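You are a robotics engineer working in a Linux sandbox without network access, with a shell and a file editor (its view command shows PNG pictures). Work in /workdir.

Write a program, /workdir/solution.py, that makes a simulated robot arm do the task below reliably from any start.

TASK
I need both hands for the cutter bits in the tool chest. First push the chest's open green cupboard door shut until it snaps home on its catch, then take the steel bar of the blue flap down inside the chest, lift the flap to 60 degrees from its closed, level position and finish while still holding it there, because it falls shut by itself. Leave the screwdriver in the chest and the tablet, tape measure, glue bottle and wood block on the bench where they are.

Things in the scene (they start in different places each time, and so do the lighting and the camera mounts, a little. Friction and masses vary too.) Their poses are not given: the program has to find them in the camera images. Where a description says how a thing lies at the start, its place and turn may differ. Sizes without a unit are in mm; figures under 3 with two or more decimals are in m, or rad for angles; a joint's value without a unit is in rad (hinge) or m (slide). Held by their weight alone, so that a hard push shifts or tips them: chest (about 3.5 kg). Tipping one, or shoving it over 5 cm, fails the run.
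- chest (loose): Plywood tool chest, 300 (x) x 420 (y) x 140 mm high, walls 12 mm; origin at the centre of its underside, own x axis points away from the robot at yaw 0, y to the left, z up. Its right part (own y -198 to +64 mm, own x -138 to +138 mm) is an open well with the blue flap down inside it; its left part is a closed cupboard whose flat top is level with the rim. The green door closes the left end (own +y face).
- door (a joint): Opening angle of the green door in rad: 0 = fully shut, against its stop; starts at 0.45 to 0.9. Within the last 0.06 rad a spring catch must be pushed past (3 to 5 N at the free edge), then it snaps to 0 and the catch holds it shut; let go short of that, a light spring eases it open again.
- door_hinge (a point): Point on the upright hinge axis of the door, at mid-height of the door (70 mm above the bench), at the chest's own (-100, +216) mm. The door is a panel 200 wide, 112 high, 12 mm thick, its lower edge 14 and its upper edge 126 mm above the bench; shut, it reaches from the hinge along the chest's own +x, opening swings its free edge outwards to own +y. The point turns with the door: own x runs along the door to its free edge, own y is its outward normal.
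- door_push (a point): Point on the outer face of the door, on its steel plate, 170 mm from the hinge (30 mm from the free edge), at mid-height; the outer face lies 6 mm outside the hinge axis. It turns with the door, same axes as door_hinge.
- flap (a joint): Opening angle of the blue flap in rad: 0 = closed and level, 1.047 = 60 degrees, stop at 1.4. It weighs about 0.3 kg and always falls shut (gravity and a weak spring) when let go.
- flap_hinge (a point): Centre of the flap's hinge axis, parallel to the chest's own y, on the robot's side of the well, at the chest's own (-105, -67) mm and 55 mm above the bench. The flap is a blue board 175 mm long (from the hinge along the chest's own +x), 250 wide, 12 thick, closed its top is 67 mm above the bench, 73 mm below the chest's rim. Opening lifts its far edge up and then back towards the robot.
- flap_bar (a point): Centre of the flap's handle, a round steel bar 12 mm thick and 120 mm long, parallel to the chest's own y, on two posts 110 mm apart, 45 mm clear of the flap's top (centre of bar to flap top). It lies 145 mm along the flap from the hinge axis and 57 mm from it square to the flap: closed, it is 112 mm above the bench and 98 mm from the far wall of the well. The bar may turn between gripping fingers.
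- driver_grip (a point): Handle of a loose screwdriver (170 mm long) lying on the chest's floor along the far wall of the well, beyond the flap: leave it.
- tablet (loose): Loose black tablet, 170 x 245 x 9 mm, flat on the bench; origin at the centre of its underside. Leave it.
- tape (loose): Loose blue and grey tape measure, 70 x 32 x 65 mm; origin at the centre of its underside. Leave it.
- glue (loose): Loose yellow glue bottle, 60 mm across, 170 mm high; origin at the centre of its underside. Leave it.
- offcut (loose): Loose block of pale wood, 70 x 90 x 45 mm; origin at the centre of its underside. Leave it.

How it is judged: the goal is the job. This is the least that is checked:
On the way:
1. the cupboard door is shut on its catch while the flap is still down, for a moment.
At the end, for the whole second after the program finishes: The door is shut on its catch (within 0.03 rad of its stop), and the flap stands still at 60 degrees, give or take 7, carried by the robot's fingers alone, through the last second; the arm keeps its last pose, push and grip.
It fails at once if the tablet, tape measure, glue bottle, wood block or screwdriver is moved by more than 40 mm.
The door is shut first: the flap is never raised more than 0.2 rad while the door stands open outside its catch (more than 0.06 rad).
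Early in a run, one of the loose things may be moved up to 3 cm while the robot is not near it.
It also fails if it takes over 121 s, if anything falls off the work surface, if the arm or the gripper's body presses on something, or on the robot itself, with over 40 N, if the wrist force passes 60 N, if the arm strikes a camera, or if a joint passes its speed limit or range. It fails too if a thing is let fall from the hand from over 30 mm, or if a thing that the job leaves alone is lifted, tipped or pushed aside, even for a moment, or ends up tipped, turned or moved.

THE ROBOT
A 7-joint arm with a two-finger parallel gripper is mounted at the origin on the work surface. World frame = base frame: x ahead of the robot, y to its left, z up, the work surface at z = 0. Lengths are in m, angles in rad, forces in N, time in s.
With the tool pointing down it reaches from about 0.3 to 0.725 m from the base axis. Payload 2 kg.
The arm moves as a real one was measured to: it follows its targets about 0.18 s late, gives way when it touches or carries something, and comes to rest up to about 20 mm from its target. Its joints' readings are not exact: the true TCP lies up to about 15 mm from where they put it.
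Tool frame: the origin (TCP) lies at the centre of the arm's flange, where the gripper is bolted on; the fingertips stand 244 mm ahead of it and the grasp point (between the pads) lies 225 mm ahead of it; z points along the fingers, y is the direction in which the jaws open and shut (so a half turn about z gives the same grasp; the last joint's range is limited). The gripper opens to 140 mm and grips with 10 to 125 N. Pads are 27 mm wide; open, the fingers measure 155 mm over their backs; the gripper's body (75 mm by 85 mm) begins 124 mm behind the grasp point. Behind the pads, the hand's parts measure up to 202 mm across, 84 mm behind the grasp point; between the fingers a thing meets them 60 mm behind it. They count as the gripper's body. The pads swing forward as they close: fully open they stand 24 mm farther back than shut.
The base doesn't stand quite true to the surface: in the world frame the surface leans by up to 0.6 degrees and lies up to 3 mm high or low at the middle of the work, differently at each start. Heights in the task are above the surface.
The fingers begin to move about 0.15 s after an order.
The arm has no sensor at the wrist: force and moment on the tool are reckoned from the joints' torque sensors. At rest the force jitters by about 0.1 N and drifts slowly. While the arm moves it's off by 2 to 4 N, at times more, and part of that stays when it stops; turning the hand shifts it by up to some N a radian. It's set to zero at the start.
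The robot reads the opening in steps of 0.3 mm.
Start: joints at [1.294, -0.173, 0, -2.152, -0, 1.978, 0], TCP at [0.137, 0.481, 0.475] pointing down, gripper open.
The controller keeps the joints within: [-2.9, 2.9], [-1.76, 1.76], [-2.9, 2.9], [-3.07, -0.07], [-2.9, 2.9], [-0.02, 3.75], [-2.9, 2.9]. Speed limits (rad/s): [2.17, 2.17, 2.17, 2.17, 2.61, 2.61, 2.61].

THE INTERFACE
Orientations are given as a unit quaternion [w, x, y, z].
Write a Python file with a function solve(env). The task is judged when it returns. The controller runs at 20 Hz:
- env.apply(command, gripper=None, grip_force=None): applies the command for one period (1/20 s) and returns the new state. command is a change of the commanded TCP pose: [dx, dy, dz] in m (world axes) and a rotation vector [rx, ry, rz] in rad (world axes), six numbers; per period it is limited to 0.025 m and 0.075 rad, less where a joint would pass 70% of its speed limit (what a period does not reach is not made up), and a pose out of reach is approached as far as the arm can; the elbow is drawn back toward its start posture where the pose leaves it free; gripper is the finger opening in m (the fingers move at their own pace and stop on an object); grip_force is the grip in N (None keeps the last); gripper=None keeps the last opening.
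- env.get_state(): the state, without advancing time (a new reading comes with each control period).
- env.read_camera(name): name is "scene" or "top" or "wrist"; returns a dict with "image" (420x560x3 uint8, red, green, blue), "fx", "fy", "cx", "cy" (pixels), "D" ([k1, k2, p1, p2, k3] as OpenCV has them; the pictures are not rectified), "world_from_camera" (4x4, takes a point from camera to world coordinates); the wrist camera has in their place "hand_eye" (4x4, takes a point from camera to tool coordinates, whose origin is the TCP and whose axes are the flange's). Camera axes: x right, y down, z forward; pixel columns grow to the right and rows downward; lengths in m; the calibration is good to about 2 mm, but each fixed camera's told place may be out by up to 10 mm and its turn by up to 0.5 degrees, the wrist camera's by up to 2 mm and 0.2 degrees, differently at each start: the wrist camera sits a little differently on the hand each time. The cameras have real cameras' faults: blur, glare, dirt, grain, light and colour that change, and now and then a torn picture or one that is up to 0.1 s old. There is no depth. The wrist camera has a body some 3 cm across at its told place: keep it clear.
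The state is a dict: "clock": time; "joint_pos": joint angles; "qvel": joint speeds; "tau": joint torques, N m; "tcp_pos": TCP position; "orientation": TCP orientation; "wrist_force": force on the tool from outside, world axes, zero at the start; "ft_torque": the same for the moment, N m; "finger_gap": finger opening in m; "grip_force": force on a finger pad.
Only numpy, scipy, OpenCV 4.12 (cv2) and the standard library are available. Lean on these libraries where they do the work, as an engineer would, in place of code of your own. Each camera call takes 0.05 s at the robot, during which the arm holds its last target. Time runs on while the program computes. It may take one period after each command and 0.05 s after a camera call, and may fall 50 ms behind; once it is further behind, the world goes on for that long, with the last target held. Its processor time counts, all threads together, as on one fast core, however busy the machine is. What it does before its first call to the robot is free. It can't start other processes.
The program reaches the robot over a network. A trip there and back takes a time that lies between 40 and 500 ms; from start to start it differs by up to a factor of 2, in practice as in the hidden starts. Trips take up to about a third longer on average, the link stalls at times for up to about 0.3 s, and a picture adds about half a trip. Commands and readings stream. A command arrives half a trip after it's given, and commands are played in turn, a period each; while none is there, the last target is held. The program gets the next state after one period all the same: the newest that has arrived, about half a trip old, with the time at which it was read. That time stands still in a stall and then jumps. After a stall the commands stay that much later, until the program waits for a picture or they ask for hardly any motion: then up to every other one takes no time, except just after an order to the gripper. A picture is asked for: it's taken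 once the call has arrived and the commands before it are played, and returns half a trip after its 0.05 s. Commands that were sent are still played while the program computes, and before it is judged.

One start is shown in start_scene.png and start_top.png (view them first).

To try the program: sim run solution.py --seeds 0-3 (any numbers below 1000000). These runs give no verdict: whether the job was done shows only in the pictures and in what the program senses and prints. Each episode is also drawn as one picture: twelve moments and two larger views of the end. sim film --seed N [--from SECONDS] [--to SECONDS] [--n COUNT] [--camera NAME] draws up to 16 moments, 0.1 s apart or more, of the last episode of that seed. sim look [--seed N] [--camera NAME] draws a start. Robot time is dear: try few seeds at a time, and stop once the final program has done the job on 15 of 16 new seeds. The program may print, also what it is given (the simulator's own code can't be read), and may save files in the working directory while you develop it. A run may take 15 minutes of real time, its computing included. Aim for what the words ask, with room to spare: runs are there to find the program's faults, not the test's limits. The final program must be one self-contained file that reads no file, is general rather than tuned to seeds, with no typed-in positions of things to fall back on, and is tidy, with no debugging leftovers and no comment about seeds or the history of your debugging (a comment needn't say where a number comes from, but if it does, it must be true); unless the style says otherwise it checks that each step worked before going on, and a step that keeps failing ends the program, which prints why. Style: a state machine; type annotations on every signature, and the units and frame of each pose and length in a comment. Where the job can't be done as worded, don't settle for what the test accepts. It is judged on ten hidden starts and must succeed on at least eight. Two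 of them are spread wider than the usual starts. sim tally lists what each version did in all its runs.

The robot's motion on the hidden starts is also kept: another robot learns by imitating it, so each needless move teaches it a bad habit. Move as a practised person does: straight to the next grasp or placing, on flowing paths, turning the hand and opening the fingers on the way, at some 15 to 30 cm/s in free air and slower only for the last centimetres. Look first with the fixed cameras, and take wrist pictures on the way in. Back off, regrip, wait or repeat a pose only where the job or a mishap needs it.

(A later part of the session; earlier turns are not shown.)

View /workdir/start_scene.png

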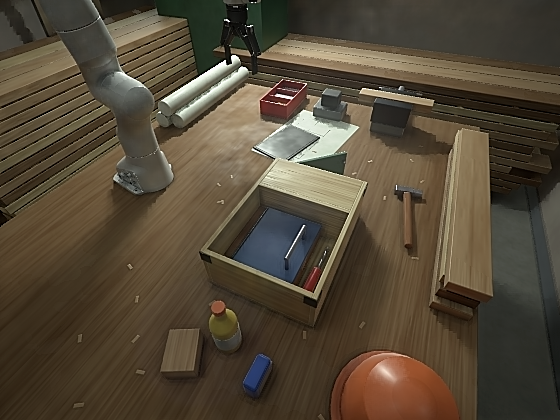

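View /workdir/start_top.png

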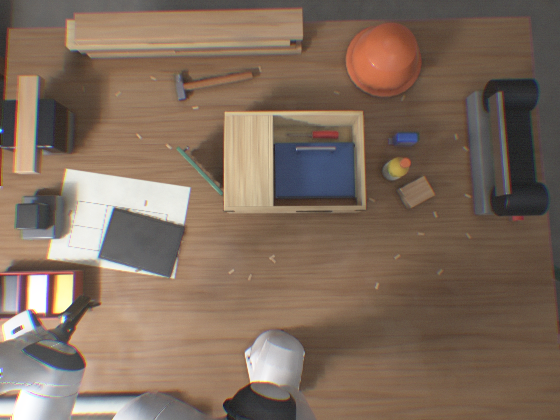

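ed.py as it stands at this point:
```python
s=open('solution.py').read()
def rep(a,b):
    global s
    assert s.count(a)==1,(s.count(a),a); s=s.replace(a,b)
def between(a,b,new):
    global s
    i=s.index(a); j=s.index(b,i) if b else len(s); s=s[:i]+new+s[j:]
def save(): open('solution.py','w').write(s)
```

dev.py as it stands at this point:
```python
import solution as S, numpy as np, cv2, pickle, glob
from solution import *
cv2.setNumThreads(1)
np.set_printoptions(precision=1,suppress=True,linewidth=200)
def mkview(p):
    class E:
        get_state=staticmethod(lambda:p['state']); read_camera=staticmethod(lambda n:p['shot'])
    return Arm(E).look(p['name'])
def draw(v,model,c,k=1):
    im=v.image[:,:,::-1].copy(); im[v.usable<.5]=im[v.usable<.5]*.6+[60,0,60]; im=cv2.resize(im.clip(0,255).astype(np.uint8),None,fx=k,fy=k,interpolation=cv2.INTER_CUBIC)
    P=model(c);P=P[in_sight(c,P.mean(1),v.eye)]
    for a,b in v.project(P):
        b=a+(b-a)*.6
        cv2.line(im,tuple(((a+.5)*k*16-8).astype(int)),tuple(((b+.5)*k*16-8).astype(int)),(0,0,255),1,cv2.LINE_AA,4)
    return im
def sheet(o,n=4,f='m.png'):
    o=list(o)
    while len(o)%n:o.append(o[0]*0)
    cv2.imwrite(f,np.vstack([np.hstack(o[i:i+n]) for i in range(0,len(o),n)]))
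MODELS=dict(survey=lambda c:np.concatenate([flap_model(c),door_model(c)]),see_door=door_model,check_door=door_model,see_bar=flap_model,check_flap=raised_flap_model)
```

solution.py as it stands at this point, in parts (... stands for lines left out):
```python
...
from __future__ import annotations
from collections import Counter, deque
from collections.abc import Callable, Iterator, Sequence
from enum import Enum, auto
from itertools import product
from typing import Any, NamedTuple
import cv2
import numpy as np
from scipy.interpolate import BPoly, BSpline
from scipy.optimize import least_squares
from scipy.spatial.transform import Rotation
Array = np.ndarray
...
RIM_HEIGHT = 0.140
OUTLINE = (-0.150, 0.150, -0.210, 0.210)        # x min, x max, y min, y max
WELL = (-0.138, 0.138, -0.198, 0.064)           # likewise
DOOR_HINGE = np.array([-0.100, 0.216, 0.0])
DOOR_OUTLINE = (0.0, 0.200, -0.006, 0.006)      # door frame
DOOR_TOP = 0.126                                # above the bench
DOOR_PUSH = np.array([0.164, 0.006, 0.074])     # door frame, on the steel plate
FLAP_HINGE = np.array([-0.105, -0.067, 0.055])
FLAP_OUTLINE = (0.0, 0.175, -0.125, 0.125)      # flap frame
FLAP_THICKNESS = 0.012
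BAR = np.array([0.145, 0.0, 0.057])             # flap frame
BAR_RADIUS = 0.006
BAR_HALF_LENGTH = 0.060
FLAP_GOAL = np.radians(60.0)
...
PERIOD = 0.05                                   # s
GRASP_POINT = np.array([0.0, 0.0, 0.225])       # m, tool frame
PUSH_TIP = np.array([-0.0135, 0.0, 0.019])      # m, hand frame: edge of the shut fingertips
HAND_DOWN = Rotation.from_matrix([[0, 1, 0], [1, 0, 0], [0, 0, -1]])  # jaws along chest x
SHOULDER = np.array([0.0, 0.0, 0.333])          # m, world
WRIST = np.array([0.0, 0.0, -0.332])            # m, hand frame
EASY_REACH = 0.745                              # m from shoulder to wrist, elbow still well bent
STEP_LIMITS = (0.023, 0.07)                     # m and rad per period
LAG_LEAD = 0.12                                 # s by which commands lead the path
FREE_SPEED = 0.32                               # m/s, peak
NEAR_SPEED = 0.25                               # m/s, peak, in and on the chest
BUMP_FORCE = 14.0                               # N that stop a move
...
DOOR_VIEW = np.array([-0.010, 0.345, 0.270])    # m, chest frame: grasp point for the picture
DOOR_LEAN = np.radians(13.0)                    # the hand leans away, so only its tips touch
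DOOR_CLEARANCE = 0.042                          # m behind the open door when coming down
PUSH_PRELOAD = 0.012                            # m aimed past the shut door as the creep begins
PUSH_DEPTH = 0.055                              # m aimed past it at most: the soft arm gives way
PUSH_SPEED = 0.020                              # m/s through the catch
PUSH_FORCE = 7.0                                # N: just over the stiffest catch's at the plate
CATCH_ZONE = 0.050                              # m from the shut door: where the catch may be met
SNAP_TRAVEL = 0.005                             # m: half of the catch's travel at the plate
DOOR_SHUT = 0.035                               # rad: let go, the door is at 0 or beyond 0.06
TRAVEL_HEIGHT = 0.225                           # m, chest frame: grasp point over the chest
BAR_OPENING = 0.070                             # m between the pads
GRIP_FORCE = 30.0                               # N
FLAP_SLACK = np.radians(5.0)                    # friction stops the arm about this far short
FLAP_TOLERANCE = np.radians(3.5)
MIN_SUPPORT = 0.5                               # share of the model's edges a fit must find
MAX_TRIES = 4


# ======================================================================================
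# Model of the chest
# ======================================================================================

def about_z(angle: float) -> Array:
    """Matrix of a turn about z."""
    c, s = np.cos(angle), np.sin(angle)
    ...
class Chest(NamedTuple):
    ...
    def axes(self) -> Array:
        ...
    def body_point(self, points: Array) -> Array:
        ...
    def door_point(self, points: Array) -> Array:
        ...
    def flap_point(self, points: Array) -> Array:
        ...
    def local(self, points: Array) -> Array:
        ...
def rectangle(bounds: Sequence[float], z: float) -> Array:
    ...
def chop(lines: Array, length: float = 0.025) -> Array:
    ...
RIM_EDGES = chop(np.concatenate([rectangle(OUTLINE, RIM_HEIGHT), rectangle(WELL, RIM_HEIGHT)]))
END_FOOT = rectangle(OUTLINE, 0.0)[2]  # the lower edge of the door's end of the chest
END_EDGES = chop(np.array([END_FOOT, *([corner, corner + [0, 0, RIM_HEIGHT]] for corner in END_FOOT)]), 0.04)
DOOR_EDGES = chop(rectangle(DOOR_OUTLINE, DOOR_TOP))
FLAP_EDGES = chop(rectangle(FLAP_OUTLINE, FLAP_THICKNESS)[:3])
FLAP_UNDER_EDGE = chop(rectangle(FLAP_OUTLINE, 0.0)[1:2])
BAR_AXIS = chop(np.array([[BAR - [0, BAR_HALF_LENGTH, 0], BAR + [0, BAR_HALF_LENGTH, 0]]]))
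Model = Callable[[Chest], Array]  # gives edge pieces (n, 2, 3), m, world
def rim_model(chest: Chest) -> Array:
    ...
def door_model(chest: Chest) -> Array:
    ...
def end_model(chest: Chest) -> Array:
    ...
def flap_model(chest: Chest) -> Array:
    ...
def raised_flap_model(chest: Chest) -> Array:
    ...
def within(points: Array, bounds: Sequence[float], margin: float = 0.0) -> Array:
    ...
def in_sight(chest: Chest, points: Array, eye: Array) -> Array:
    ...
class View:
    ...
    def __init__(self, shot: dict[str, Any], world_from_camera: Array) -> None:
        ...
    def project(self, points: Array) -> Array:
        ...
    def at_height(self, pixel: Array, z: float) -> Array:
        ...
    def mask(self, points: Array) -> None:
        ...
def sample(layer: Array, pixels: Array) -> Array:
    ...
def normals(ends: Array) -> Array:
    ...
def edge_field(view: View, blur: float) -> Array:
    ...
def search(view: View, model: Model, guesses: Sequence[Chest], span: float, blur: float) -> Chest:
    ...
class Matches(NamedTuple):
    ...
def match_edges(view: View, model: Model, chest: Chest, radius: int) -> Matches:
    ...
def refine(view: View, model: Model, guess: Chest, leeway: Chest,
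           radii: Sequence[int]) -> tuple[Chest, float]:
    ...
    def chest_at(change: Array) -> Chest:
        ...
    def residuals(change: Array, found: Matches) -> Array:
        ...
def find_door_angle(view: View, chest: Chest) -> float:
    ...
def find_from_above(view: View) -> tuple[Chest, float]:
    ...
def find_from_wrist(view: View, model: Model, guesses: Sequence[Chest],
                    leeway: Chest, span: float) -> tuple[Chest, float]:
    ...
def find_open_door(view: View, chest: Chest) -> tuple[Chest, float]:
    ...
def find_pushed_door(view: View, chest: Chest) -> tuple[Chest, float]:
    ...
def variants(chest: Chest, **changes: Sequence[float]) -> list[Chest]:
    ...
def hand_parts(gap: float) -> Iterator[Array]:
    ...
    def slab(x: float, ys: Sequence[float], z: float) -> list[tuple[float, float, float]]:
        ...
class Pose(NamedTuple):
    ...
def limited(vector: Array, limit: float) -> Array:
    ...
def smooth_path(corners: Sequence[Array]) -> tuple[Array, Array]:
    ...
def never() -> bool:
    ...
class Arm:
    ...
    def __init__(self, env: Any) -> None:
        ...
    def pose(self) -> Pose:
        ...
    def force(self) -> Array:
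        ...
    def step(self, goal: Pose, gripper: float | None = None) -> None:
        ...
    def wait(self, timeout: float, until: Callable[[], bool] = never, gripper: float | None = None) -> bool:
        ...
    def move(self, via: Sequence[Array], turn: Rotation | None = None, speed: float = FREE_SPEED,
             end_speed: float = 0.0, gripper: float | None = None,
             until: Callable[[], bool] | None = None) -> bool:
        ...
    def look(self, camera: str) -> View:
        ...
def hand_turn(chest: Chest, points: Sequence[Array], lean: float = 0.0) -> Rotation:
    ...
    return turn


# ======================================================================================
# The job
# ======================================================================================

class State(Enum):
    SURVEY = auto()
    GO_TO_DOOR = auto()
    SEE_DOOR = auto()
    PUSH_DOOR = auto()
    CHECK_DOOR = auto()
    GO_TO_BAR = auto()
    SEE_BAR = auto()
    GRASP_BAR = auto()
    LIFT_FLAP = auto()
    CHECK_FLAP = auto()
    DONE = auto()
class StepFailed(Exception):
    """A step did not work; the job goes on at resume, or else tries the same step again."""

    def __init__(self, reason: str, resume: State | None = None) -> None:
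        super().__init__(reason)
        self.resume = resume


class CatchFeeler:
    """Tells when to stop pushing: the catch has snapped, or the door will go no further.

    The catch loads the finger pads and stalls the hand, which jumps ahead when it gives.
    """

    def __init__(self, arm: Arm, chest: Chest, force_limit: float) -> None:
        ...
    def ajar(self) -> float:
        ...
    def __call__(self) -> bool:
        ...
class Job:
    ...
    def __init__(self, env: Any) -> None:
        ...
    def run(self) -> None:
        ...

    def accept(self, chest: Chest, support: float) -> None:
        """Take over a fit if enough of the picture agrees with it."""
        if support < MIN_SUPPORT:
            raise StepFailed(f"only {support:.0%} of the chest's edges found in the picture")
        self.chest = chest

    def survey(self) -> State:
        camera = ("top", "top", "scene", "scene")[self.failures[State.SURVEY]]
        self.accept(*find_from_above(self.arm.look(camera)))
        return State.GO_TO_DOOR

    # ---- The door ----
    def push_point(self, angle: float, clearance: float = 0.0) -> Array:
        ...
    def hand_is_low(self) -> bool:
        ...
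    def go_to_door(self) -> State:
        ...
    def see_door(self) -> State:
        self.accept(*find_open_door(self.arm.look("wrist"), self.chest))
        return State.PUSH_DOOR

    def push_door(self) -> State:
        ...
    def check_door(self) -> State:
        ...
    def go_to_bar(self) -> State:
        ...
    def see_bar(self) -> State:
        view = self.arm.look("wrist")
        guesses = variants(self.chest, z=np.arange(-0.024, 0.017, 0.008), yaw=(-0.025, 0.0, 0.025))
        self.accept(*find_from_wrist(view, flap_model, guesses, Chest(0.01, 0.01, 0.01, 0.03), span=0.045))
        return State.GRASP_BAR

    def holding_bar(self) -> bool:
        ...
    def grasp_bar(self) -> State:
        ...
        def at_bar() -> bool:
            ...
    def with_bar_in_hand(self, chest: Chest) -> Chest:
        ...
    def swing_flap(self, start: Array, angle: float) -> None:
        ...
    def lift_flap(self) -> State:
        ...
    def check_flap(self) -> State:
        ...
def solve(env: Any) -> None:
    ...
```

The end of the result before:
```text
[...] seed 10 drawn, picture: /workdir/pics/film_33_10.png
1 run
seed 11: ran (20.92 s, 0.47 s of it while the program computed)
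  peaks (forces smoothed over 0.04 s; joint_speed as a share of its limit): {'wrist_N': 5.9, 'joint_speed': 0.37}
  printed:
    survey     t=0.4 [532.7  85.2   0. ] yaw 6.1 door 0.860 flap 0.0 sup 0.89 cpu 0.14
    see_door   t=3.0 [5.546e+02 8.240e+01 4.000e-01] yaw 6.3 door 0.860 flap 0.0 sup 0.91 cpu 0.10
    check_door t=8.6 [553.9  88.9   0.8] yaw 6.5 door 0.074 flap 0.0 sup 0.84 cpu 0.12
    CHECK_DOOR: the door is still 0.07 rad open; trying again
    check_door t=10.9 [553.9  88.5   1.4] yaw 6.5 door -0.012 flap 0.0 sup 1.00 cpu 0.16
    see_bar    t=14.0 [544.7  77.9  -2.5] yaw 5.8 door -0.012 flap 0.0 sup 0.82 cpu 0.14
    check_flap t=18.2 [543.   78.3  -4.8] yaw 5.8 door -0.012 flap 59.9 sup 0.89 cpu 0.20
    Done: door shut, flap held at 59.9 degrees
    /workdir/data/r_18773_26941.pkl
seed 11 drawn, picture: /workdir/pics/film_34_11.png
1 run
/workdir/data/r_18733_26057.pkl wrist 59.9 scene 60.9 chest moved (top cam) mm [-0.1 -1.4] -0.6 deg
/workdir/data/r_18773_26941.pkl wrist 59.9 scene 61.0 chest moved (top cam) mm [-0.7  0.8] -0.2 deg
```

```bash
cd /workdir; cat > edit.py <<'E'
from ed import *
import ed
i=ed.s.index("class State(Enum):"); j=ed.s.index("class CatchFeeler:"); blk=ed.s[i:j]; ed.s=ed.s[:i]+ed.s[j:]
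rep("MAX_TRIES = 4\n\n\n","MAX_TRIES = 4\n\n\n"+blk)
rep('''    def survey(self)''','''    def improve(self, state: State, chest: Chest, support: float) -> None:
        """Like accept, but if retaken pictures are no clearer, go on with the earlier estimate."""
        if support < MIN_SUPPORT and self.failures[state] == 2:
            print(f"{state.name}: the pictures stay unclear; going on by the earlier ones and by touch")
        else:
            self.accept(chest, support)

    def survey(self)''')
rep("self.accept(*find_open_door(","self.improve(State.SEE_DOOR, *find_open_door(")
rep("        self.accept(*find_from_wrist(view, flap_model, guesses, Chest(0.01, 0.01, 0.01, 0.03), span=0.045))",
"        leeway = Chest(0.01, 0.01, 0.01, 0.03)\n        self.improve(State.SEE_BAR, *find_from_wrist(view, flap_model, guesses, leeway, span=0.045))")
save()
E
python3 edit.py; cat solution.py; awk 'length>112' solution.py
```

```text
"""Shut the tool chest's door on its catch, then hold its flap open at 60 degrees.

The chest is found by fitting its edges to the camera pictures: first roughly with a
fixed camera, then relative to the hand with the wrist camera. A state machine does the
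job and checks every step.

Units: m, rad, N, s; px for pixels. Frames:
  world  the robot's base frame.
  chest  origin at the centre of the chest's underside, x away from the robot, z up.
  door   origin on the bench below the hinge, x to the free edge, y the outward normal.
  flap   origin at the centre of the hinge, x along the flap, y as the chest's.
  hand   the tool's axes, with the origin at the grasp point between the pads.
"""
from __future__ import annotations

from collections import Counter, deque
from collections.abc import Callable, Iterator, Sequence
from enum import Enum, auto
from itertools import product
from typing import Any, NamedTuple

import cv2
import numpy as np
from scipy.interpolate import BPoly, BSpline
from scipy.optimize import least_squares
from scipy.spatial.transform import Rotation

Array = np.ndarray

# ---- The chest (m, chest frame unless noted) ----
RIM_HEIGHT = 0.140
OUTLINE = (-0.150, 0.150, -0.210, 0.210)        # x min, x max, y min, y max
WELL = (-0.138, 0.138, -0.198, 0.064)           # likewise
DOOR_HINGE = np.array([-0.100, 0.216, 0.0])
DOOR_OUTLINE = (0.0, 0.200, -0.006, 0.006)      # door frame
DOOR_TOP = 0.126                                # above the bench
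DOOR_PUSH = np.array([0.164, 0.006, 0.074])     # door frame, on the steel plate
FLAP_HINGE = np.array([-0.105, -0.067, 0.055])
FLAP_OUTLINE = (0.0, 0.175, -0.125, 0.125)      # flap frame
FLAP_THICKNESS = 0.012
BAR = np.array([0.145, 0.0, 0.057])             # flap frame
BAR_RADIUS = 0.006
BAR_HALF_LENGTH = 0.060
FLAP_GOAL = np.radians(60.0)

# ---- The robot ----
PERIOD = 0.05                                   # s
GRASP_POINT = np.array([0.0, 0.0, 0.225])       # m, tool frame
PUSH_TIP = np.array([-0.0135, 0.0, 0.019])      # m, hand frame: edge of the shut fingertips
HAND_DOWN = Rotation.from_matrix([[0, 1, 0], [1, 0, 0], [0, 0, -1]])  # jaws along chest x
SHOULDER = np.array([0.0, 0.0, 0.333])          # m, world
WRIST = np.array([0.0, 0.0, -0.332])            # m, hand frame
EASY_REACH = 0.745                              # m from shoulder to wrist, elbow still well bent
STEP_LIMITS = (0.023, 0.07)                     # m and rad per period
LAG_LEAD = 0.12                                 # s by which commands lead the path
FREE_SPEED = 0.32                               # m/s, peak
NEAR_SPEED = 0.25                               # m/s, peak, in and on the chest
BUMP_FORCE = 14.0                               # N that stop a move

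# ---- The plan ----
DOOR_VIEW = np.array([-0.010, 0.345, 0.270])    # m, chest frame: grasp point for the picture
DOOR_LEAN = np.radians(13.0)                    # the hand leans away, so only its tips touch
DOOR_CLEARANCE = 0.042                          # m behind the open door when coming down
PUSH_PRELOAD = 0.012                            # m aimed past the shut door as the creep begins
PUSH_DEPTH = 0.055                              # m aimed past it at most: the soft arm gives way
PUSH_SPEED = 0.020                              # m/s through the catch
PUSH_FORCE = 7.0                                # N: just over the stiffest catch's at the plate
CATCH_ZONE = 0.050                              # m from the shut door: where the catch may be met
SNAP_TRAVEL = 0.005                             # m: half of the catch's travel at the plate
DOOR_SHUT = 0.035                               # rad: let go, the door is at 0 or beyond 0.06
TRAVEL_HEIGHT = 0.225                           # m, chest frame: grasp point over the chest
BAR_OPENING = 0.070                             # m between the pads
GRIP_FORCE = 30.0                               # N
FLAP_SLACK = np.radians(5.0)                    # friction stops the arm about this far short
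FLAP_TOLERANCE = np.radians(3.5)
MIN_SUPPORT = 0.5                               # share of the model's edges a fit must find
MAX_TRIES = 4


class State(Enum):
    SURVEY = auto()
    GO_TO_DOOR = auto()
    SEE_DOOR = auto()
    PUSH_DOOR = auto()
    CHECK_DOOR = auto()
    GO_TO_BAR = auto()
    SEE_BAR = auto()
    GRASP_BAR = auto()
    LIFT_FLAP = auto()
    CHECK_FLAP = auto()
    DONE = auto()


class StepFailed(Exception):
    """A step did not work; the job goes on at resume, or else tries the same step again."""

    def __init__(self, reason: str, resume: State | None = None) -> None:
        super().__init__(reason)
        self.resume = resume


# ======================================================================================
# Model of the chest
# ======================================================================================

def about_z(angle: float) -> Array:
    """Matrix of a turn about z."""
    c, s = np.cos(angle), np.sin(angle)
    return np.array([[c, -s, 0.0], [s, c, 0.0], [0.0, 0.0, 1.0]])


class Chest(NamedTuple):
    """Place of the chest (m, world), its yaw and its two joint angles (rad)."""

    x: float
    y: float
    z: float
    yaw: float
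    door: float = 0.0
    flap: float = 0.0

    @property
    def axes(self) -> Array:
        """The chest's axes in the world frame, as columns."""
        return about_z(self.yaw)

    def body_point(self, points: Array) -> Array:
        """Chest frame to world (m)."""
        return points @ self.axes.T + self[:3]

    def door_point(self, points: Array) -> Array:
        """Door frame to world (m)."""
        return self.body_point(points @ about_z(self.door).T + DOOR_HINGE)

    def flap_point(self, points: Array) -> Array:
        """Flap frame to world (m)."""
        c, s = np.cos(self.flap), np.sin(self.flap)
        return self.body_point(points @ np.array([[c, 0, s], [0, 1, 0], [-s, 0, c]]) + FLAP_HINGE)

    def local(self, points: Array) -> Array:
        """World to chest frame (m)."""
        return (points - self[:3]) @ self.axes


def rectangle(bounds: Sequence[float], z: float) -> Array:
    """Sides (4, 2, 3) of a level rectangle (m): low y, high x, high y, low x."""
    x0, x1, y0, y1 = bounds
    corners = np.array([[x0, y0, z], [x1, y0, z], [x1, y1, z], [x0, y1, z]])
    return np.stack([corners, np.roll(corners, -1, axis=0)], axis=1)


def chop(lines: Array, length: float = 0.025) -> Array:
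    """Cut lines (n, 2, 3) into pieces of about the given length (m)."""
    pieces = []
    for a, b in lines:
        count = max(1, round(np.linalg.norm(b - a) / length))
        points = a + np.linspace(0.03, 0.97, count + 1)[:, None] * (b - a)
        pieces.append(np.stack([points[:-1], points[1:]], axis=1))
    return np.concatenate(pieces)


RIM_EDGES = chop(np.concatenate([rectangle(OUTLINE, RIM_HEIGHT), rectangle(WELL, RIM_HEIGHT)]))
END_FOOT = rectangle(OUTLINE, 0.0)[2]  # the lower edge of the door's end of the chest
END_EDGES = chop(np.array([END_FOOT, *([corner, corner + [0, 0, RIM_HEIGHT]] for corner in END_FOOT)]), 0.04)
DOOR_EDGES = chop(rectangle(DOOR_OUTLINE, DOOR_TOP))
FLAP_EDGES = chop(rectangle(FLAP_OUTLINE, FLAP_THICKNESS)[:3])
FLAP_UNDER_EDGE = chop(rectangle(FLAP_OUTLINE, 0.0)[1:2])
BAR_AXIS = chop(np.array([[BAR - [0, BAR_HALF_LENGTH, 0], BAR + [0, BAR_HALF_LENGTH, 0]]]))

Model = Callable[[Chest], Array]  # gives edge pieces (n, 2, 3), m, world


def rim_model(chest: Chest) -> Array:
    return chest.body_point(RIM_EDGES)


def door_model(chest: Chest) -> Array:
    return np.concatenate([rim_model(chest), chest.door_point(DOOR_EDGES)])


def end_model(chest: Chest) -> Array:
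    """The rim and the face that the door closes."""
    return np.concatenate([rim_model(chest), chest.body_point(END_EDGES)])


def flap_model(chest: Chest) -> Array:
    """Rim, flap, and the bar's outline as it is seen from above."""
    bar, side = chest.flap_point(BAR_AXIS), BAR_RADIUS * chest.axes[:, 0]
    return np.concatenate([rim_model(chest), chest.flap_point(FLAP_EDGES), bar - side, bar + side])


def raised_flap_model(chest: Chest) -> Array:
    return np.concatenate([flap_model(chest), chest.flap_point(FLAP_UNDER_EDGE)])


def within(points: Array, bounds: Sequence[float], margin: float = 0.0) -> Array:
    """Whether points lie over a rectangle in their own frame, widened by margin (m)."""
    xy = points[..., :2]
    return ((xy + margin > bounds[0::2]) & (xy - margin < bounds[1::2])).all(axis=-1)


def in_sight(chest: Chest, points: Array, eye: Array) -> Array:
    """Which points (m, world) the chest's top does not hide from an eye above it."""
    points, eye = chest.local(points), chest.local(eye)
    depth = RIM_HEIGHT - points[..., 2:]
    crossing = points + (eye - points) * depth / (eye[2] - points[..., 2:])
    clear = np.where(within(points, OUTLINE), within(crossing, WELL), ~within(crossing, OUTLINE, 0.003))
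    return clear | (depth[..., 0] < 1e-4)


# ======================================================================================
# Vision
# ======================================================================================

class View:
    """A picture with its camera's pose (4x4, camera to world, m)."""

    def __init__(self, shot: dict[str, Any], world_from_camera: Array) -> None:
        self.image = cv2.GaussianBlur(shot["image"].astype(np.float32), (0, 0), 0.8)
        self.usable = np.ones(self.image.shape[:2], np.float32)
        self.focal = np.array([shot["fx"], shot["fy"]])     # px
        self.centre = np.array([shot["cx"], shot["cy"]])    # px
        self.radial = np.asarray(shot["D"])[[0, 1, 4]]
        self.axes, self.eye = world_from_camera[:3, :3], world_from_camera[:3, 3]

    def project(self, points: Array) -> Array:
        """World points (m) to px. The distortion is held fixed beyond the picture's corners."""
        seen = (points - self.eye) @ self.axes
        rays = seen[..., :2] / np.maximum(seen[..., 2:], 0.02)
        r2 = np.minimum((rays ** 2).sum(axis=-1, keepdims=True), 1.2)
        k1, k2, k3 = self.radial
        return rays * (1 + r2 * (k1 + r2 * (k2 + r2 * k3))) * self.focal + self.centre

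    def at_height(self, pixel: Array, z: float) -> Array:
        """The world point (m) at height z that a pixel of a fixed camera shows."""
        ray = self.axes @ np.append((pixel - self.centre) / self.focal, 1.0)
        return self.eye + ray * (z - self.eye[2]) / ray[2]

    def mask(self, points: Array) -> None:
        """Ignore what lies behind the hull of these world points (m)."""
        hull = cv2.convexHull(self.project(points).astype(np.int32))
        cv2.fillConvexPoly(self.usable, hull, 0.0)


def sample(layer: Array, pixels: Array) -> Array:
    """Values of an image at pixels (..., n, 2); zero outside it."""
    grid = pixels.reshape(-1, pixels.shape[-2], 2).astype(np.float32)
    values = cv2.remap(layer, grid, None, cv2.INTER_LINEAR)
    return values.reshape(pixels.shape[:-1] + layer.shape[2:])


def normals(ends: Array) -> Array:
    """Unit normals of line pieces (n, 2, 2) in the picture."""
    along = ends[:, 1] - ends[:, 0]
    return along[:, ::-1] * [1, -1] / (np.linalg.norm(along, axis=1, keepdims=True) + 1e-9)


def edge_field(view: View, blur: float) -> Array:
    """Edge normals as double-angle vectors, whose length saturates at 1 on clear edges."""
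    image = cv2.GaussianBlur(view.image, (0, 0), blur)
    gx, gy = (cv2.Sobel(image, cv2.CV_32F, *d, scale=blur / 8) for d in ((1, 0), (0, 1)))
    xx, yy, xy = (cv2.transform(p, np.ones((1, 3))) for p in (gx * gx, gy * gy, gx * gy))
    return cv2.merge([xx - yy, 2 * xy]) * (view.usable / (xx + yy + 250.0))[..., None]


def search(view: View, model: Model, guesses: Sequence[Chest], span: float, blur: float) -> Chest:
    """Slide each guess over the bench by up to span (m); gives the best match.

    The picture is blurred by blur (px), and the guesses move in steps to suit.
    """
    field = edge_field(view, blur)
    pixel_size = abs(view.eye[2] - RIM_HEIGHT) / view.focal[0]  # m at the rim
    step = 1.4 * blur * pixel_size
    count = round(span / step)
    shifts = np.mgrid[-count:count + 1, -count:count + 1].reshape(2, -1).T.astype(np.float32)  # steps
    penalty = ((shifts / count) ** 2).sum(axis=1)
    ranked = []
    for guess in guesses:
        pieces = model(guess)
        middles = pieces.mean(axis=1)
        pixels = view.project(middles)
        near = (np.abs(pixels - view.centre) < view.centre + span / pixel_size).all(axis=1)
        keep = near & in_sight(guess, middles, view.eye)
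        if not keep.any():
            raise StepFailed("the chest is not in the picture")
        slopes = [(view.project(middles + step * axis) - pixels)[keep].ravel() for axis in np.eye(3)[:2]]
        moved = shifts @ np.float32(slopes) + np.float32(pixels[keep].ravel())
        nx, ny = normals(view.project(pieces[keep])).T
        wanted = np.stack([nx * nx - ny * ny, 2 * nx * ny], axis=1, dtype=np.float32).ravel()
        scores = sample(field, moved.reshape(len(shifts), -1, 2)).reshape(moved.shape) @ wanted - penalty
        dx, dy = step * shifts[scores.argmax()]
        ranked.append((scores.max(), guess._replace(x=guess.x + dx, y=guess.y + dy)))
    return max(ranked)[1]


class Matches(NamedTuple):
    """Picture edges found beside a model's visible pieces."""

    index: Array     # of the pieces
    pixel: Array     # px, on the edge
    normal: Array
    offset: Array    # px from the piece
    contrast: Array  # grey levels across 2 px
    glare: Array     # whether the picture is burnt out white there


def match_edges(view: View, model: Model, chest: Chest, radius: int) -> Matches:
    """Look for the clearest edge within radius (px) across each visible piece."""
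    pieces = model(chest)
    ends = view.project(pieces)
    shown = (sample(view.usable, ends) > 0.99).all(axis=1)
    index = np.flatnonzero(shown & in_sight(chest, pieces.mean(axis=1), view.eye))
    if index.size < 8:
        raise StepFailed("the chest is not in the picture")
    ends = ends[index]
    normal = normals(ends)
    across = np.arange(-radius - 2, radius + 3)
    along = ends[:, :1] + np.linspace(0, 1, 10)[:, None] * (ends[:, 1:] - ends[:, :1])
    grid = along[:, None] + across[:, None, None] * normal[:, None, None]
    profile = sample(view.image, grid).mean(axis=2)
    valid = sample(view.usable, grid).min(axis=2) > 0.99
    contrast = np.linalg.norm(profile[:, 2:] - profile[:, :-2], axis=2) * (valid[:, 2:] & valid[:, :-2])
    before, middle, after = contrast[:, :-2], contrast[:, 1:-1], contrast[:, 2:]
    peaks = middle * (middle >= before) * (middle >= after)
    best = (peaks * np.exp(-0.5 * (across[2:-2] / radius) ** 2)).argmax(axis=1)
    a, b, c, peak = (v[np.arange(len(best)), best] for v in (before, middle, after, peaks))
    offset = best - radius + np.clip(0.5 * (c - a) / np.maximum(2 * b - a - c, 1e-6), -0.5, 0.5)
    pixel = view.project(pieces[index].mean(axis=1)) + offset[:, None] * normal
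< truncated lines 329-488 >
...goal; gripper is an opening (m)."""
        flange = self.target.point - self.target.turn.apply(GRASP_POINT)
        swing = limited((goal.turn * self.target.turn.inv()).as_rotvec(), STEP_LIMITS[1])
        turn = Rotation.from_rotvec(swing) * self.target.turn
        shift = limited(goal.point - turn.apply(GRASP_POINT) - flange, STEP_LIMITS[0])
        self.target = Pose(flange + shift + turn.apply(GRASP_POINT), turn)
        self.state = self.env.apply(np.append(shift, swing), gripper=gripper,
                                    grip_force=None if gripper is None else GRIP_FORCE)
        self.forces.append(self.state["wrist_force"])

    def wait(self, timeout: float, until: Callable[[], bool] = never, gripper: float | None = None) -> bool:
        """Keep the target for timeout (s), or until the condition holds; gives whether it does."""
        for tick in range(round(timeout / PERIOD)):
            self.step(self.target, None if tick else gripper)
            if until():
                return True
        return False

    def move(self, via: Sequence[Array], turn: Rotation | None = None, speed: float = FREE_SPEED,
             end_speed: float = 0.0, gripper: float | None = None,
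             until: Callable[[], bool] | None = None) -> bool:
        """Flow past the via points (m, world) to the last one, turning the hand on the way.

        Speeds are in m/s. The move is cut short, and gives False, when until() holds; by
        default that is when the hand bumps into something.
        """
        points, distance = smooth_path([self.target.point, *via])
        start_turn, start_force = self.target.turn, self.force
        until = until or (lambda: np.linalg.norm(self.force - start_force) > BUMP_FORCE)
        swing = np.zeros(3) if turn is None else (turn * start_turn.inv()).as_rotvec()
        length = max(distance[-1], 1e-4)
        duration = max(1.78 * length / speed, 2.2 * np.linalg.norm(swing), 0.4)  # peak speed = 1.78 x mean
        times = np.arange(np.ceil(duration / PERIOD) + 1) * PERIOD
        travelled = BPoly.from_derivatives(times[[0, -1]], [[0, 0], [length, end_speed, 0]])(times)
        course = np.column_stack([*(np.interp(travelled, distance, axis) for axis in points.T),
                                  np.outer(travelled / length, swing)])
        course += LAG_LEAD * np.gradient(course, PERIOD, axis=0)
        for tick, row in enumerate(course[1:]):
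            self.step(Pose(row[:3], Rotation.from_rotvec(row[3:]) * start_turn), None if tick else gripper)
            if until():
                return False
        return True

    def look(self, camera: str) -> View:
        """Take a picture; the hand is masked out of a wrist picture."""
        shot = self.env.read_camera(camera)
        self.state = self.env.get_state()
        self.forces.append(self.state["wrist_force"])
        if camera != "wrist":
            return View(shot, np.asarray(shot["world_from_camera"]))
        pose, world_from_tool = self.pose, np.eye(4)
        if np.linalg.norm(self.target.point - pose.point) > 0.04:
            self.target = pose  # the controller has dropped motion that was out of reach
        world_from_tool[:3, :3], world_from_tool[:3, 3] = pose.turn.as_matrix(), self.state["tcp_pos"]
        view = View(shot, world_from_tool @ shot["hand_eye"])
        for part in hand_parts(self.state["finger_gap"]):
            view.mask(pose.point + pose.turn.apply(part))
        return view


def hand_turn(chest: Chest, points: Sequence[Array], lean: float = 0.0) -> Rotation:
    """The hand pointing down, with its jaws along the chest's x.

    Its wrist leans to the chest's +y by lean (rad). Where the points (m, world) are far
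    away it gives up some of that lean and tilts outward, as far as is needed to reach them.
    """
    for tilt in np.radians(np.arange(0, 43)):
        turn = Rotation.from_euler("ZYX", [chest.yaw, -tilt, -lean * (1.0 - 0.6 * tilt)]) * HAND_DOWN
        if np.linalg.norm(np.array(points) + turn.apply(WRIST) - SHOULDER, axis=1).max() <= EASY_REACH:
            break
    return turn


# ======================================================================================
# The job
# ======================================================================================

class CatchFeeler:
    """Tells when to stop pushing: the catch has snapped, or the door will go no further.

    The catch loads the finger pads and stalls the hand, which jumps ahead when it gives.
    """

    def __init__(self, arm: Arm, chest: Chest, force_limit: float) -> None:
        self.arm, self.chest, self.force_limit = arm, chest, force_limit  # the limit in N
        self.free_force = arm.force  # N, world: the reading before the catch is met
        self.met_at = -np.inf        # m: ajar() when the pads were first loaded
        self.snapped = False

    def ajar(self) -> float:
        """How far (m) the fingertips are from the face of the shut door."""
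        pose = self.arm.pose
        return self.chest.local(pose.point + pose.turn.apply(PUSH_TIP))[1] - DOOR_HINGE[1] - DOOR_PUSH[1]

    def __call__(self) -> bool:
        ajar = self.ajar()
        if ajar > CATCH_ZONE:
            self.free_force = 0.8 * self.free_force + 0.2 * self.arm.force
            return bool(np.linalg.norm(self.arm.force) > BUMP_FORCE)
        loaded = self.arm.state["grip_force"] > 1.0
        if loaded:
            self.met_at = max(self.met_at, ajar)
        self.snapped = ajar < self.met_at - SNAP_TRAVEL
        on_stop = loaded and ajar < -SNAP_TRAVEL
        push = (self.arm.force - self.free_force) @ self.chest.axes[:, 1]
        return bool(self.snapped or on_stop or push > self.force_limit)


class Job:
    """The state machine: one method per state, which returns the next state."""

    def __init__(self, env: Any) -> None:
        self.arm = Arm(env)
        self.chest: Chest
        self.felt_snap = False
        self.swing_sense = 1.0  # +1 if the flap was last moved up, -1 if down
        self.failures: Counter[State] = Counter()

    def run(self) -> None:
        state = State.SURVEY
        while state is not State.DONE:
            try:
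                state = getattr(self, state.name.lower())()
            except StepFailed as failure:
                self.failures[state] += 1
                if self.failures[state] >= MAX_TRIES:
                    print(f"Giving up: {state.name} failed {MAX_TRIES} times: {failure}")
                    return
                print(f"{state.name}: {failure}; trying again")
                state = failure.resume or state
        print(f"Done: door shut, flap held at {np.degrees(self.chest.flap):.1f} degrees")

    def accept(self, chest: Chest, support: float) -> None:
        """Take over a fit if enough of the picture agrees with it."""
        if support < MIN_SUPPORT:
            raise StepFailed(f"only {support:.0%} of the chest's edges found in the picture")
        self.chest = chest

    def improve(self, state: State, chest: Chest, support: float) -> None:
        """Like accept, but if retaken pictures are no clearer, go on with the earlier estimate."""
        if support < MIN_SUPPORT and self.failures[state] == 2:
            print(f"{state.name}: the pictures stay unclear; going on by the earlier ones and by touch")
        else:
            self.accept(chest, support)

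    def survey(self) -> State:
        camera = ("top", "top", "scene", "scene")[self.failures[State.SURVEY]]
        self.accept(*find_from_above(self.arm.look(camera)))
        return State.GO_TO_DOOR

    # ---- The door ----

    def push_point(self, angle: float, clearance: float = 0.0) -> Array:
        """The point (m, world) that lies clearance (m) outside the plate of the door at angle."""
        return self.chest._replace(door=angle).door_point(DOOR_PUSH + [0.0, clearance, 0.0])

    def hand_is_low(self) -> bool:
        return bool(self.chest.local(self.arm.target.point)[2] < RIM_HEIGHT + 0.04)

    def go_to_door(self) -> State:
        spot = self.chest.body_point(DOOR_VIEW)
        rise = [np.append(self.arm.pose.point[:2], spot[2])] if self.hand_is_low() else []
        if not self.arm.move([*rise, spot], hand_turn(self.chest, [spot], DOOR_LEAN), gripper=0.0):
            raise StepFailed("bumped into something on the way to the door")
        return State.SEE_DOOR

    def see_door(self) -> State:
        self.improve(State.SEE_DOOR, *find_open_door(self.arm.look("wrist"), self.chest))
        return State.PUSH_DOOR

    def push_door(self) -> State:
        """Come down behind the door, sweep it round, ease it through the catch and let off."""
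        arm, chest = self.arm, self.chest
        outward = chest.axes[:, 1]
        tips = [self.push_point(0.0, -PUSH_PRELOAD)]  # m, world: the fingertips' way
        if not self.hand_is_low():
            behind = self.push_point(chest.door, DOOR_CLEARANCE)
            arc = np.linspace(chest.door, 0.0, 2 + int(abs(chest.door) / 0.25))[1:-1]
            tips = [behind + [0.0, 0.0, 0.11], behind, self.push_point(chest.door, -0.01),
                    *map(self.push_point, arc), *tips]
        turn = hand_turn(chest, tips, DOOR_LEAN)
        feeler = CatchFeeler(arm, chest, PUSH_FORCE + 1.5 * self.failures[State.CHECK_DOOR])
        if arm.move([tip - turn.apply(PUSH_TIP) for tip in tips], turn, NEAR_SPEED, PUSH_SPEED, until=feeler):
            for _ in range(round((PUSH_DEPTH - PUSH_PRELOAD) / PUSH_SPEED / PERIOD)):
                arm.step(Pose(arm.target.point - PUSH_SPEED * PERIOD * outward, turn))
                if feeler():
                    break
        self.felt_snap = feeler.snapped
        if feeler.ajar() > CATCH_ZONE:
            arm.move([arm.pose.point + [0.0, 0.0, 0.02]], until=never)
            raise StepFailed("met something before the door was shut", State.GO_TO_DOOR)
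        overrun = (arm.pose.point - arm.target.point) @ outward  # m
        arm.move([arm.target.point + (overrun + 0.012) * outward], until=never)
        return State.CHECK_DOOR

    def check_door(self) -> State:
        chest, support = find_pushed_door(self.arm.look("wrist"), self.chest)
        if support < MIN_SUPPORT and self.felt_snap:
            print("CHECK_DOOR: the picture is unclear, but the catch was felt to snap")
            return State.GO_TO_BAR
        self.accept(chest, support)
        if chest.door > DOOR_SHUT:
            raise StepFailed(f"the door is still {chest.door:.2f} rad open", State.PUSH_DOOR)
        return State.GO_TO_BAR

    # ---- The flap ----

    def go_to_bar(self) -> State:
        self.chest = self.chest._replace(flap=0.0)
        height = self.chest.z + TRAVEL_HEIGHT
        spot = np.append(self.chest.flap_point(BAR)[:2], height)
        rise = np.append((self.arm.target.point + 0.01 * self.chest.axes[:, 1])[:2], height + 0.01)
        if not self.arm.move([rise, (rise + spot) / 2, spot], hand_turn(self.chest, [spot]), gripper=BAR_OPENING):
            raise StepFailed("bumped into something on the way to the bar")
        return State.SEE_BAR

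    def see_bar(self) -> State:
        view = self.arm.look("wrist")
        guesses = variants(self.chest, z=np.arange(-0.024, 0.017, 0.008), yaw=(-0.025, 0.0, 0.025))
        leeway = Chest(0.01, 0.01, 0.01, 0.03)
        self.improve(State.SEE_BAR, *find_from_wrist(view, flap_model, guesses, leeway, span=0.045))
        return State.GRASP_BAR

    def holding_bar(self) -> bool:
        state = self.arm.state
        return abs(state["finger_gap"] - 2 * BAR_RADIUS) < 0.006 and state["grip_force"] > GRIP_FORCE / 2

    def grasp_bar(self) -> State:
        arm, bar = self.arm, self.chest.flap_point(BAR)

        def at_bar() -> bool:
            return bool(np.linalg.norm(arm.pose.point - bar) < 0.018)

        if not arm.move([bar + [0.0, 0.0, 0.05], bar], hand_turn(self.chest, [bar]), NEAR_SPEED):
            raise StepFailed("bumped into something on the way down to the bar", State.GO_TO_BAR)
        if not arm.wait(1.2, at_bar):
            arm.move([arm.target.point + limited(bar - arm.pose.point, 0.025)])
            if not arm.wait(1.2, at_bar):
                raise StepFailed("the hand did not reach the bar", State.GO_TO_BAR)
        if not arm.wait(2.0, self.holding_bar, gripper=0.0):
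            arm.wait(0.6, gripper=BAR_OPENING)
            raise StepFailed("the fingers missed the bar", State.GO_TO_BAR)
        return State.LIFT_FLAP

    def with_bar_in_hand(self, chest: Chest) -> Chest:
        """The chest with its flap at the angle that puts the bar midway between the pads."""
        pose = self.arm.pose
        angles = np.arange(0.0, 1.4, 0.005)
        bars = np.array([chest._replace(flap=angle).flap_point(BAR) for angle in angles])
        off_centre = pose.turn.inv().apply(bars - pose.point)[:, 1]  # m, hand frame
        return chest._replace(flap=angles[np.abs(off_centre).argmin()])

    def swing_flap(self, start: Array, angle: float) -> None:
        """Carry the bar along its arc by angle (rad), aiming from start (m, world), and settle."""
        arm, chest = self.arm, self.chest
        arc = np.array([chest._replace(flap=chest.flap + a).flap_point(BAR) for a in np.linspace(0.0, angle, 13)])
        if not arm.move(list(start + arc[1:] - arc[0]), speed=NEAR_SPEED):
            arm.move([arm.pose.point], until=never)
        arm.wait(0.4)
        self.chest = self.with_bar_in_hand(chest)
        self.swing_sense = np.sign(angle)

    def lift_flap(self) -> State:
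        self.swing_flap(self.arm.pose.point, FLAP_GOAL + FLAP_SLACK)
        return State.CHECK_FLAP

    def check_flap(self) -> State:
        view = self.arm.look("wrist")
        if not self.holding_bar():
            raise StepFailed("the bar slipped out of the fingers", State.GO_TO_BAR)
        guesses = variants(self.chest, z=(-0.007, -0.003, 0.001), flap=np.radians(np.arange(-9, 9.1, 1.5)))
        leeway = Chest(0.01, 0.01, 0.005, 0.03, flap=0.05)
        chest, _ = find_from_wrist(view, raised_flap_model, guesses, leeway, span=0.025)
        self.accept(*refine(view, raised_flap_model, self.with_bar_in_hand(chest), leeway, (6, 4)))
        error = FLAP_GOAL - self.chest.flap
        if abs(error) <= FLAP_TOLERANCE:
            return State.DONE
        reversing = np.sign(error) != self.swing_sense
        self.swing_flap(self.arm.target.point, error + reversing * np.sign(error) * FLAP_SLACK)
        raise StepFailed(f"the flap stood at {np.degrees(FLAP_GOAL - error):.1f} degrees")


def solve(env: Any) -> None:
    cv2.setNumThreads(1)
    Job(env).run()
    return [chest._replace(**{name: getattr(chest, name) + change for name, change in zip(changes, combination)})
        if not self.arm.move([rise, (rise + spot) / 2, spot], hand_turn(self.chest, [spot]), gripper=BAR_OPENING):
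        arc = np.array([chest._replace(flap=chest.flap + a).flap_point(BAR) for a in np.linspace(0.0, angle, 13)])
```

```bash
cd /workdir; cat > edit.py <<'E'
from ed import *
import ed,re
rep("        self.chest = self.with_bar_in_hand(chest)\n","")
rep('''        guesses = variants(self.chest, z=(-0.007, -0.003, 0.001), flap=np.radians(np.arange(-9, 9.1, 1.5)))''',
'''        guesses = variants(self.with_bar_in_hand(self.chest), z=(-0.007, -0.003, 0.001),
                           flap=np.radians(np.arange(-9, 9.1, 1.5)))''')
rep('''        arc = np.array([chest._replace(flap=chest.flap + a).flap_point(BAR) for a in np.linspace(0.0, angle, 13)])''',
'''        angles = chest.flap + np.linspace(0.0, angle, 13)
        arc = np.array([chest._replace(flap=a).flap_point(BAR) for a in angles])  # m, world''')
rep('''    return [chest._replace(**{name: getattr(chest, name) + change for name, change in zip(changes, combination)})
            for combination in product(*changes.values())]''','''    return [chest._replace(**{name: getattr(chest, name) + change for name, change in zip(changes, combo)})
            for combo in product(*changes.values())]''')
rep('''        height = self.chest.z + TRAVEL_HEIGHT
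        spot = np.append(self.chest.flap_point(BAR)[:2], height)
        rise = np.append((self.arm.target.point + 0.01 * self.chest.axes[:, 1])[:2], height + 0.01)
        if not self.arm.move([rise, (rise + spot) / 2, spot], hand_turn(self.chest, [spot]), gripper=BAR_OPENING):''',
'''        height = self.chest.z + TRAVEL_HEIGHT  # m, world, as are the points below
        spot = np.append(self.chest.flap_point(BAR)[:2], height)
        rise = np.append((self.arm.target.point + 0.01 * self.chest.axes[:, 1])[:2], height + 0.01)
        turn = hand_turn(self.chest, [spot])
        if not self.arm.move([rise, (rise + spot) / 2, spot], turn, gripper=BAR_OPENING):''')
ed.s=re.sub(r"(leeway = Chest\(.*\))\n",r"\1  # m, world, and rad\n",ed.s)
rep("        spot = self.chest.body_point(DOOR_VIEW)\n","        spot = self.chest.body_point(DOOR_VIEW)  # m, world\n")
rep("arm, bar = self.arm, self.chest.flap_point(BAR)\n","arm, bar = self.arm, self.chest.flap_point(BAR)  # the bar in m, world\n")
rep("    def hand_is_low(self) -> bool:\n",'    def hand_is_low(self) -> bool:\n        """Whether the fingertips are down beside the chest rather than clear above it."""\n')
rep("        arm.move([arm.target.point + (overrun + 0.012) * outward], until=never)","        arm.move([arm.target.point + (overrun + LET_OFF) * outward], until=never)")
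rep("DOOR_SHUT =","LET_OFF = 0.012                                 # m by which the fingers then leave the door\nDOOR_SHUT =")
rep("        return abs(state[\"finger_gap\"] - 2 * BAR_RADIUS) < 0.006 and","        return abs(state[\"finger_gap\"] - 2 * BAR_RADIUS) < BAR_RADIUS and")
rep("np.linalg.norm(arm.pose.point - bar) < 0.018)","np.linalg.norm(arm.pose.point - bar) < 0.018)  # m")
rep("        reversing = np.sign","        # Turning back, the arm first has to take up its friction.\n        reversing = np.sign")
rep("RIM_EDGES = chop(","# Edge pieces (n, 2, 3) in m: rim and end in the chest frame, the rest in the door's or flap's.\nRIM_EDGES = chop(")
rep("  hand   the tool's axes, with the origin at the grasp point between the pads.\n","  hand   the tool's axes, with the origin at the grasp point between the pads.\nOffsets added to a point are in m, in that point's frame.\n")
save()
E
python3 edit.py; python3 -c "import solution"; sim run solution.py --seeds 2000-2007
```

```text
seed 2000: ran (15.65 s, 0.49 s of it while the program computed)
  peaks (forces smoothed over 0.04 s; joint_speed as a share of its limit): {'wrist_N': 5.67, 'joint_speed': 0.36}
  printed:
    Done: door shut, flap held at 59.5 degrees
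seed 2001: ran (16.86 s, 0.28 s of it while the program computed)
  peaks (forces smoothed over 0.04 s; joint_speed as a share of its limit): {'wrist_N': 6.39, 'joint_speed': 0.35}
  printed:
    Done: door shut, flap held at 59.6 degrees
seed 2002: ran (17.39 s, 0.47 s of it while the program computed)
  peaks (forces smoothed over 0.04 s; joint_speed as a share of its limit): {'wrist_N': 7.28, 'joint_speed': 0.37}
  printed:
    Done: door shut, flap held at 59.0 degrees
seed 2003: ran (15.76 s, 0.43 s of it while the program computed)
  peaks (forces smoothed over 0.04 s; joint_speed as a share of its limit): {'wrist_N': 7.13, 'joint_speed': 0.43}
  printed:
    Done: door shut, flap held at 59.5 degrees
seed 2004: ran (17.35 s, 0.51 s of it while the program computed)
  peaks (forces smoothed over 0.04 s; joint_speed as a share of its limit): {'wrist_N': 7.73, 'joint_speed': 0.36}
  printed:
    Done: door shut, flap held at 58.9 degrees
seed 2005: ran (17.29 s, 0.47 s of it while the program computed)
  peaks (forces smoothed over 0.04 s; joint_speed as a share of its limit): {'wrist_N': 7.25, 'joint_speed': 0.37}
  printed:
    Done: door shut, flap held at 60.0 degrees
seed 2006: ran (18.97 s, 0.57 s of it while the program computed)
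  peaks (forces smoothed over 0.04 s; joint_speed as a share of its limit): {'wrist_N': 9.04, 'joint_speed': 0.38}
  printed:
    CHECK_DOOR: the door is still 0.04 rad open; trying again
    Done: door shut, flap held at 59.2 degrees
seed 2007: ran (18.46 s, 0.52 s of it while the program computed)
  peaks (forces smoothed over 0.04 s; joint_speed as a share of its limit): {'wrist_N': 7.48, 'joint_speed': 0.37}
  printed:
    Done: door shut, flap held at 59.5 degrees
seed 2000 drawn, picture: /workdir/pics/film_42_2000.png
seed 2001 drawn, picture: /workdir/pics/film_42_2001.png
seed 2002 drawn, picture: /workdir/pics/film_42_2002.png
seed 2003 drawn, picture: /workdir/pics/film_42_2003.png
seed 2004 drawn, picture: /workdir/pics/film_42_2004.png
seed 2005 drawn, picture: /workdir/pics/film_42_2005.png
seed 2006 drawn, picture: /workdir/pics/film_42_2006.png
seed 2007 drawn, picture: /workdir/pics/film_42_2007.png
8 run
```

View /workdir/pics/film_42_2006.png

```bash
cd /workdir; f=$(sim film --seed 2006 --from 6.5 --to 11 --n 16 --camera wrist | grep -o '/workdir.*png'); cp $f m.png; echo $f
```

View /workdir/m.png

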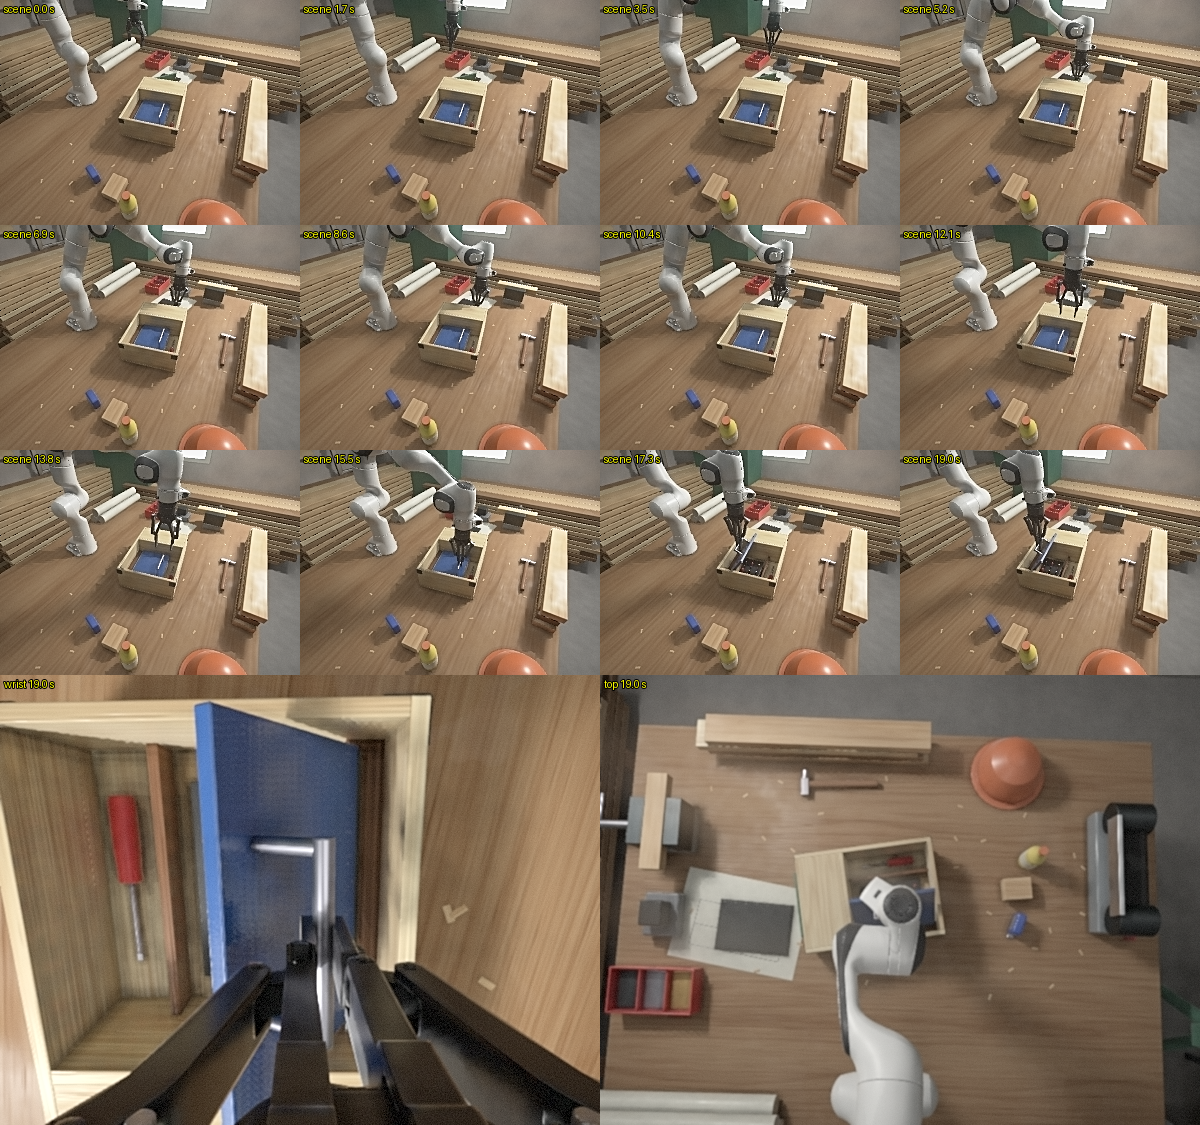

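```text
/workdir/pics/part_0_2006.png
```

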